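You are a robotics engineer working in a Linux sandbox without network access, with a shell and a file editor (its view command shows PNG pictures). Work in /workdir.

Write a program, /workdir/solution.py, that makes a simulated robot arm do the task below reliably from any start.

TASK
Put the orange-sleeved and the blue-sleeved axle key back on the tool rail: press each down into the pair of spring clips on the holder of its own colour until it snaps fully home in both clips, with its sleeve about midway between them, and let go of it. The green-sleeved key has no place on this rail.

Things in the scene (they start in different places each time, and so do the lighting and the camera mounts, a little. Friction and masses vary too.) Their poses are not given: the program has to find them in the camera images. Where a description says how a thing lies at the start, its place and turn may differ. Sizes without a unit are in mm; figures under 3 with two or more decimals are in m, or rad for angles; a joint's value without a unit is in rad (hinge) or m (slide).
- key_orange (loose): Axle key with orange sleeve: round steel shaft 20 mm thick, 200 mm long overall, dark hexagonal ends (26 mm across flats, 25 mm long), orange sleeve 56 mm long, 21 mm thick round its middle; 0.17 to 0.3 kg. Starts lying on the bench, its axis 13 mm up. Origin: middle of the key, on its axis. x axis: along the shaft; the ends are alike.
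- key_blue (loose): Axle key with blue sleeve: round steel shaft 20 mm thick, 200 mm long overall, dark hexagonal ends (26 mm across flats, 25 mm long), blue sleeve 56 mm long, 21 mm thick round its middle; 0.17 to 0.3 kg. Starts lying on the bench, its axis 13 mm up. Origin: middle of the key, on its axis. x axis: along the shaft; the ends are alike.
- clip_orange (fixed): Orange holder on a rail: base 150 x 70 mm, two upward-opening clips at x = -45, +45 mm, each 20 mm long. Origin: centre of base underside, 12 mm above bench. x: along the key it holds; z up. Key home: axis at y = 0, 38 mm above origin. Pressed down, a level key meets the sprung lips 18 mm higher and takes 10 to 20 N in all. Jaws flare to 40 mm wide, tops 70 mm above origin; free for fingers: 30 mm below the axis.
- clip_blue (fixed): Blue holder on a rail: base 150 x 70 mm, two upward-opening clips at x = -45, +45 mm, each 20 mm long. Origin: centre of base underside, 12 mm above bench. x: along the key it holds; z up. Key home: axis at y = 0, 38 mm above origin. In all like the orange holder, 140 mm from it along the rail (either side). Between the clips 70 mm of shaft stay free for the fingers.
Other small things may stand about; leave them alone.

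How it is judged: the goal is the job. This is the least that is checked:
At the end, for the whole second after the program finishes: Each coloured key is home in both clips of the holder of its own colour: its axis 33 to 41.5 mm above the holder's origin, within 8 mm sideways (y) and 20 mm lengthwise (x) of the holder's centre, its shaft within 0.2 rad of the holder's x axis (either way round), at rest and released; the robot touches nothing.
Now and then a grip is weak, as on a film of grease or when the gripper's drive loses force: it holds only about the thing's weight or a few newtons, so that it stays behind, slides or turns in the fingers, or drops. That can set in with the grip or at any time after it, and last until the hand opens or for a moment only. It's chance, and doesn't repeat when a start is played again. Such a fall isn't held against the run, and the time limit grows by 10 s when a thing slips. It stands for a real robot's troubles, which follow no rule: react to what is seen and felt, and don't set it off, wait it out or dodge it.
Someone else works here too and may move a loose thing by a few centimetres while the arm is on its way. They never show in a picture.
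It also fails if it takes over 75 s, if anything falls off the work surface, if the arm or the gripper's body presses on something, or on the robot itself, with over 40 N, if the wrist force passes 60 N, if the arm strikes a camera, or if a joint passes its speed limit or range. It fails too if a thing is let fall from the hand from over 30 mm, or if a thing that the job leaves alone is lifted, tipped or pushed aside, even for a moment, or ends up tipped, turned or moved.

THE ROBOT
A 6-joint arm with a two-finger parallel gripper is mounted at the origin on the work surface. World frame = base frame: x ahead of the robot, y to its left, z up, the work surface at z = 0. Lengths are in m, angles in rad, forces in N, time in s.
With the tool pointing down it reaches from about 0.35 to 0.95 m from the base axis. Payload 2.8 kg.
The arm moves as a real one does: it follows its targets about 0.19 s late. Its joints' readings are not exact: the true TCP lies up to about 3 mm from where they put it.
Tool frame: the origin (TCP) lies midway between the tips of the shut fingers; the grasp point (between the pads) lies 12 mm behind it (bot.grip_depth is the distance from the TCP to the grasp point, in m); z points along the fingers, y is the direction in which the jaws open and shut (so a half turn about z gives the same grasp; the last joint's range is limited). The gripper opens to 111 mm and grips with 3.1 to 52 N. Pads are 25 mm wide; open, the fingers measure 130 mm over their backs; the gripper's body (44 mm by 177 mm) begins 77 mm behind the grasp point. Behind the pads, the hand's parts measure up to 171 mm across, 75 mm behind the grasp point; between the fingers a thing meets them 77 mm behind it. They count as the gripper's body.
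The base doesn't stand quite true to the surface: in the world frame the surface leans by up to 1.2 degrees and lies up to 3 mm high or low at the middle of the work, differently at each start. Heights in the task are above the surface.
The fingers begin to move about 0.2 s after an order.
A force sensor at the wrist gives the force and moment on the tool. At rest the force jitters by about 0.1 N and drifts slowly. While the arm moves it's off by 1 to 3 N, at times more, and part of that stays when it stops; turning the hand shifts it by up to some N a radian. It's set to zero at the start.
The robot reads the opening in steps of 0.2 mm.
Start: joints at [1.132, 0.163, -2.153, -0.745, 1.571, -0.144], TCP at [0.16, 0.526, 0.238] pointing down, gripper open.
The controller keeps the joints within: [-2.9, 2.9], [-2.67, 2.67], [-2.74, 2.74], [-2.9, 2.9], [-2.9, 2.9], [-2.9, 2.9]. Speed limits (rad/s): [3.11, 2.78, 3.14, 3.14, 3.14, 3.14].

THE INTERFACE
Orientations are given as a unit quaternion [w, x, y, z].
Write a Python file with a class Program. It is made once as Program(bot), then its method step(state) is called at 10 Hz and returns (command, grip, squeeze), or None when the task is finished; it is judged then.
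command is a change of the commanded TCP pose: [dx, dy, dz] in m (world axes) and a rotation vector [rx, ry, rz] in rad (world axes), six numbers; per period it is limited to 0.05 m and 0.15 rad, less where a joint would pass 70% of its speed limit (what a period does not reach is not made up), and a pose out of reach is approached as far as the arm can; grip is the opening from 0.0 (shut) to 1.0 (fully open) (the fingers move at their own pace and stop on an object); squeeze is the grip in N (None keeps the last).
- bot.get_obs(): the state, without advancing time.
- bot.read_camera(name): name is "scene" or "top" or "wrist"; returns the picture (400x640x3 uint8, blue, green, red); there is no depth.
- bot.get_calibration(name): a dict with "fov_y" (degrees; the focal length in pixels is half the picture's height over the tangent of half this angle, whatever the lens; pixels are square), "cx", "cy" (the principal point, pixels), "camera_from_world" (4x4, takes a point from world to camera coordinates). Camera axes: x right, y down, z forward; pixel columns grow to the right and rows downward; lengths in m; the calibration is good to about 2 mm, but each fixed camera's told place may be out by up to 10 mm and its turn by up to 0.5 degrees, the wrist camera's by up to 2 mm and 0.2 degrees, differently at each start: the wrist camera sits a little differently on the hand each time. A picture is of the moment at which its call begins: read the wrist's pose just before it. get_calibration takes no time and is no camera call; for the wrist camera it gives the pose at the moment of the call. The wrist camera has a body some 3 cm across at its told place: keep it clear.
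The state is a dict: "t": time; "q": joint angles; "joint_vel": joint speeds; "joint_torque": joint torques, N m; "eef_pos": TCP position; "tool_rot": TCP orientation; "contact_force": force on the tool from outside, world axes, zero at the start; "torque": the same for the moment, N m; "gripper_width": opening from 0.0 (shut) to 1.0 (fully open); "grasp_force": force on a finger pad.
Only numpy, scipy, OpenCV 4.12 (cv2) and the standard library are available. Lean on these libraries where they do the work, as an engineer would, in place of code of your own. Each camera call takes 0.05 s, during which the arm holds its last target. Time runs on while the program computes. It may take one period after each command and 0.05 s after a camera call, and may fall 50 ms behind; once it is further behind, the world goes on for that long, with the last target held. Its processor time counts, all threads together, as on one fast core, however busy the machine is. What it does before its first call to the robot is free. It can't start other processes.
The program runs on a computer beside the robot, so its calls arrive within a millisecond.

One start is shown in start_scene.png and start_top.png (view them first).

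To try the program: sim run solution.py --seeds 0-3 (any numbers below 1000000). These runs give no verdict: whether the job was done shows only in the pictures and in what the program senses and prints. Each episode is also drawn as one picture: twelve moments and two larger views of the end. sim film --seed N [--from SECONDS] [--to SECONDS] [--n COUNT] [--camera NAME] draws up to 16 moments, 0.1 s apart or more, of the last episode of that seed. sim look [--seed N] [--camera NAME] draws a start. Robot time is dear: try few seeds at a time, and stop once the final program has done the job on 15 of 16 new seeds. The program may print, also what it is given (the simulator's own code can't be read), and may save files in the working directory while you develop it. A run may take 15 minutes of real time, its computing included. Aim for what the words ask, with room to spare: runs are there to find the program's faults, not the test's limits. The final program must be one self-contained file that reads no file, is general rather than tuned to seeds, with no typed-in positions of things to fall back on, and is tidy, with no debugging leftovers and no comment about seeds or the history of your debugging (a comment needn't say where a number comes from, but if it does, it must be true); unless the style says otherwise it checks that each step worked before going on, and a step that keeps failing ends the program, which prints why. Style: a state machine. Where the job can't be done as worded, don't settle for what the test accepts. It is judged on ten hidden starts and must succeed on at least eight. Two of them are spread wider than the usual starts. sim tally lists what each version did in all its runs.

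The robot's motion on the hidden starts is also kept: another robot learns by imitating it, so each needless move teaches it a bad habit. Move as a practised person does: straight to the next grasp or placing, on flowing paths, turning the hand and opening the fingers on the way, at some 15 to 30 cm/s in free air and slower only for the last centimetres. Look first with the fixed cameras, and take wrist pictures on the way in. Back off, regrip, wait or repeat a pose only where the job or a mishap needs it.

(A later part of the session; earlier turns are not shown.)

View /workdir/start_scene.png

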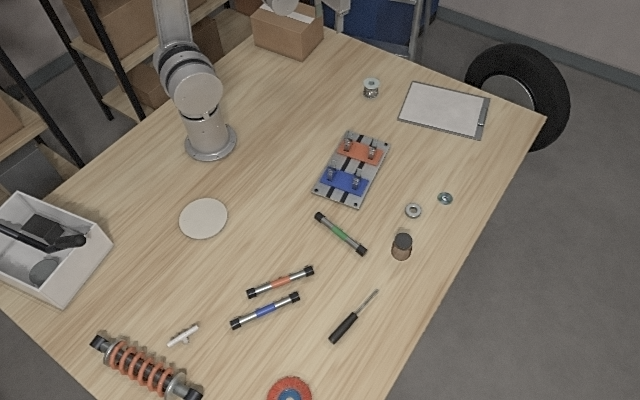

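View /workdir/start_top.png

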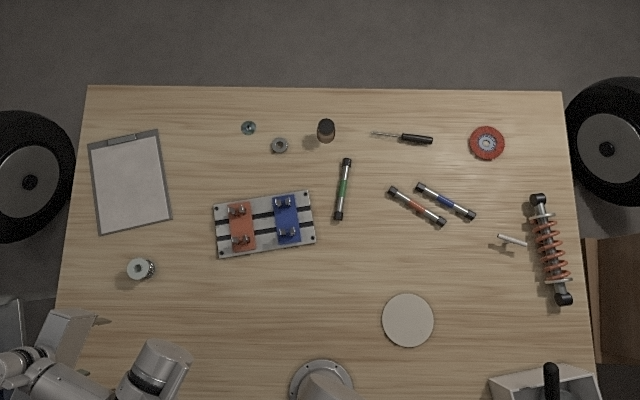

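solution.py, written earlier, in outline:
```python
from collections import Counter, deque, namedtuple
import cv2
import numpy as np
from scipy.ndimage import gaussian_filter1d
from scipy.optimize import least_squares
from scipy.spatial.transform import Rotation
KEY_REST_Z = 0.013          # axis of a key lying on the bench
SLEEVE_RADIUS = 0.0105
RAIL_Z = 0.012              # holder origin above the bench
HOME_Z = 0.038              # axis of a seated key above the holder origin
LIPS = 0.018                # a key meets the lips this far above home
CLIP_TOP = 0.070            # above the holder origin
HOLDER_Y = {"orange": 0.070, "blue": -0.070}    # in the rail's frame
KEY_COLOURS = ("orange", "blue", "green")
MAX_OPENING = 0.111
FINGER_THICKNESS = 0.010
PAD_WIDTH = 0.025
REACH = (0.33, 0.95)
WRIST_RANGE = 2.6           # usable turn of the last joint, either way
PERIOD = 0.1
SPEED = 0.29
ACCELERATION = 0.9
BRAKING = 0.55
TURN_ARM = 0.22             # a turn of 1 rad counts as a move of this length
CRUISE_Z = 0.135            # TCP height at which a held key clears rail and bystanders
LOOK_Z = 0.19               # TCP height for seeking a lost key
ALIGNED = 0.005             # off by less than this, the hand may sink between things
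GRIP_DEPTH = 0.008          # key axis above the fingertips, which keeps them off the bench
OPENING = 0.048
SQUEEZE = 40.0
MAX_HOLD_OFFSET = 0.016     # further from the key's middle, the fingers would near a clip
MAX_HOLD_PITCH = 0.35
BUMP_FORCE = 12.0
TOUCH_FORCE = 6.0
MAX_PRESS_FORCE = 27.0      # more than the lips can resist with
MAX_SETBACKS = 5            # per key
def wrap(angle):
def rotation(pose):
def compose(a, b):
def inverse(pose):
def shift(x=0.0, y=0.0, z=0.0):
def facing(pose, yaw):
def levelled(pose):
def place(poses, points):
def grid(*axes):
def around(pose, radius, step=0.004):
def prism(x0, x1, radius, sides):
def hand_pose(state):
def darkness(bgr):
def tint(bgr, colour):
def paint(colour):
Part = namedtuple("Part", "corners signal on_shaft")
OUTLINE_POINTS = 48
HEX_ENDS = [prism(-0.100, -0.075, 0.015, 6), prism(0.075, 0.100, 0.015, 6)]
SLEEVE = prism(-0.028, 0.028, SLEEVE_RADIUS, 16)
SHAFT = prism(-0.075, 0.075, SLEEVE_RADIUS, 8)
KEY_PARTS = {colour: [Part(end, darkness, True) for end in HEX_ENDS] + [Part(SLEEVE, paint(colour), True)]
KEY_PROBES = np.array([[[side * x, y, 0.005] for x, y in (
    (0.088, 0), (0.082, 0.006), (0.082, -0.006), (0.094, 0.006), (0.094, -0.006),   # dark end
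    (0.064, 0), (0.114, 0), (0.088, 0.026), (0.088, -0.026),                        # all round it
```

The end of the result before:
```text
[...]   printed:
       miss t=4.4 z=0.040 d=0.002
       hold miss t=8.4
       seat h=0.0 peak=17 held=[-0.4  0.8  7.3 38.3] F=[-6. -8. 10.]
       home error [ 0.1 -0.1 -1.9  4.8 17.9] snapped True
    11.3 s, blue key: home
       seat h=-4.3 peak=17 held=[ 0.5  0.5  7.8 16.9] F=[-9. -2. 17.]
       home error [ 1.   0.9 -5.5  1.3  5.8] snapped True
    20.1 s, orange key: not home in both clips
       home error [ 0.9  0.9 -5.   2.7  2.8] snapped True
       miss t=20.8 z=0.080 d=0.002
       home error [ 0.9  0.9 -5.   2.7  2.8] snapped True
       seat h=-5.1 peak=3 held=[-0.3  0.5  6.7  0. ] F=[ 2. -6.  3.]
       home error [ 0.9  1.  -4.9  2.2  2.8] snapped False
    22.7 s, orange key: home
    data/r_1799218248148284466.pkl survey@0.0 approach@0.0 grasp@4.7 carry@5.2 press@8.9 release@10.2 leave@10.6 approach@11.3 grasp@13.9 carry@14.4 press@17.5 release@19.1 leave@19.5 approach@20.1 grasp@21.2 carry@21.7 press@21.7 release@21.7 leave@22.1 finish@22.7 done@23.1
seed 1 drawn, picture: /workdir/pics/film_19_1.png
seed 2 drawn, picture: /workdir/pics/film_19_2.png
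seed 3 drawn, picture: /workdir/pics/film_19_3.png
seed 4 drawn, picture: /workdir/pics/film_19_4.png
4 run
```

```bash
cd /workdir; cat > t3.py <<'E'
import pickle,sys
from solution import *
np.set_printoptions(precision=1,suppress=True,linewidth=200)
def draw(im,v,pose,parts,col):
    for p in parts:
        for q in v.outline(pose,p)[1]: cv2.circle(im,tuple((q*16).round().astype(int)),10,col,-1,cv2.LINE_AA,4)
ims=[]
for f,ts in (('data/r_1799218270724441438.pkl',(15.0,18.7)),('data/r_1799218248148284466.pkl',(16.5,20.2))):
    log,pics=pickle.load(open(f,'rb'))
    for i,p in enumerate(pics[:-1]):
        if p['state']=='carry': print(round(p['obs']['t'],1),p['colour'],pics[i+1]['rail']*1e3,pics[i+1]['held']*1e3)
    sel=[(p,pics[i+1]) for i,p in enumerate(pics[:-1]) if ts[0]<p['obs']['t']<ts[1]]
    for p,n in sel[-4:][::1][:3]:
        v=View(p['img'],p['cal'],hand_pose(p['obs'])); im=p['img'].copy(); draw(im,v,n['rail'],RAIL_PARTS,(0,255,255)); ims.append(im)
print(len(ims))
cv2.imwrite('m.png',cv2.resize(np.vstack([np.hstack(ims[i:i+2]) for i in range(0,6,2)]),None,fx=1.5,fy=1.5))
E
python3 t3.py
```

View /workdir/m.png

```text
5.5 blue [614.8 261.6  12.  167.3  -0.    0. ] [-0.5  2.1  6.6  0.  47.4  0. ]
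5.8 blue [622.1 249.7   7.2 173.    3.6   0.6] [-0.6  2.2  6.7  0.  43.1  0. ]
6.2 blue [621.9 247.8   7.9 170.4   6.    1.7] [-0.6  2.8  6.9  0.  36.5  0. ]
6.5 blue [621.6 247.4   8.4 170.7   6.5   0.6] [-0.7  2.8  6.9  0.  43.4  0. ]
13.3 orange [621.6 247.4   8.4 170.7   6.5   0.6] [ 0.1  2.1  7.2  0.  31.2  0. ]
14.0 orange [621.6 247.4   8.4 170.7   6.5   0.6] [ 0.   2.1  7.   0.  35.   0. ]
14.6 orange [621.6 247.4   8.4 170.7   6.5   0.6] [ 0.1  2.2  7.2  0.  35.3  0. ]
15.0 orange [621.2 247.2   8.6 172.6   7.2  -6.9] [ 0.1  2.1  7.2  0.  31.7  0. ]
15.3 orange [621.6 246.3   8.9 171.6   7.7  -0.8] [-0.   2.2  7.2  0.  32.6  0. ]
15.7 orange [621.5 246.7   9.4 175.4   9.6   2.7] [ 0.   2.2  7.2  0.  36.8  0. ]
16.0 orange [621.5 246.6  11.  176.3   7.4  -0.2] [ 0.1  2.2  7.3  0.  40.1  0. ]
6.0 blue [ 504.1  321.4   12.  -183.7   -0.    -0.1] [ 0.2  0.6  6.9  0.  95.4  0. ]
6.7 blue [ 504.1  321.4   12.  -183.7   -0.    -0.1] [ 0.2  0.7  7.   0.  98.8  0. ]
7.3 blue [ 504.1  321.4   12.  -183.7   -0.    -0.1] [ 0.2  0.7  6.9  0.  86.1  0. ]
7.7 blue [ 509.5  320.8   10.1 -175.6    2.2   -1.3] [-0.2  0.8  6.8  0.  53.6  0. ]
8.0 blue [ 509.4  320.    10.8 -177.7    3.9   -2.6] [-0.3  0.   7.3  0.  42.8  0. ]
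8.4 blue [ 509.2  320.2   10.9 -177.7    6.5   -5.3] [-0.3  0.   7.3  0.  42.8  0. ]
8.7 blue [ 509.2  320.3   11.2 -176.     8.4   -8.4] [-0.4  0.8  7.3  0.  38.3  0. ]
15.2 orange [ 509.2  320.3   11.2 -176.     8.4   -8.4] [ 0.5  0.7  7.4  0.  15.8  0. ]
15.8 orange [ 509.2  320.3   11.2 -176.     8.4   -8.4] [ 0.5  0.4  7.6  0.  17.3  0. ]
16.5 orange [ 508.9  320.4   11.  -174.     7.   -12. ] [ 0.5  0.5  7.5  0.  18.2  0. ]
16.8 orange [ 509.1  319.2   11.1 -174.7    6.7   -4.2] [ 0.5  0.8  7.7  0.  17.9  0. ]
17.2 orange [ 509.1  319.2   11.1 -174.7    6.7   -4.2] [ 0.5  0.6  7.7  0.  17.3  0. ]
17.5 orange [ 509.   319.2   15.4 -174.8   10.6   -5.6] [ 0.5  0.5  7.8  0.  16.9  0. ]
6
```

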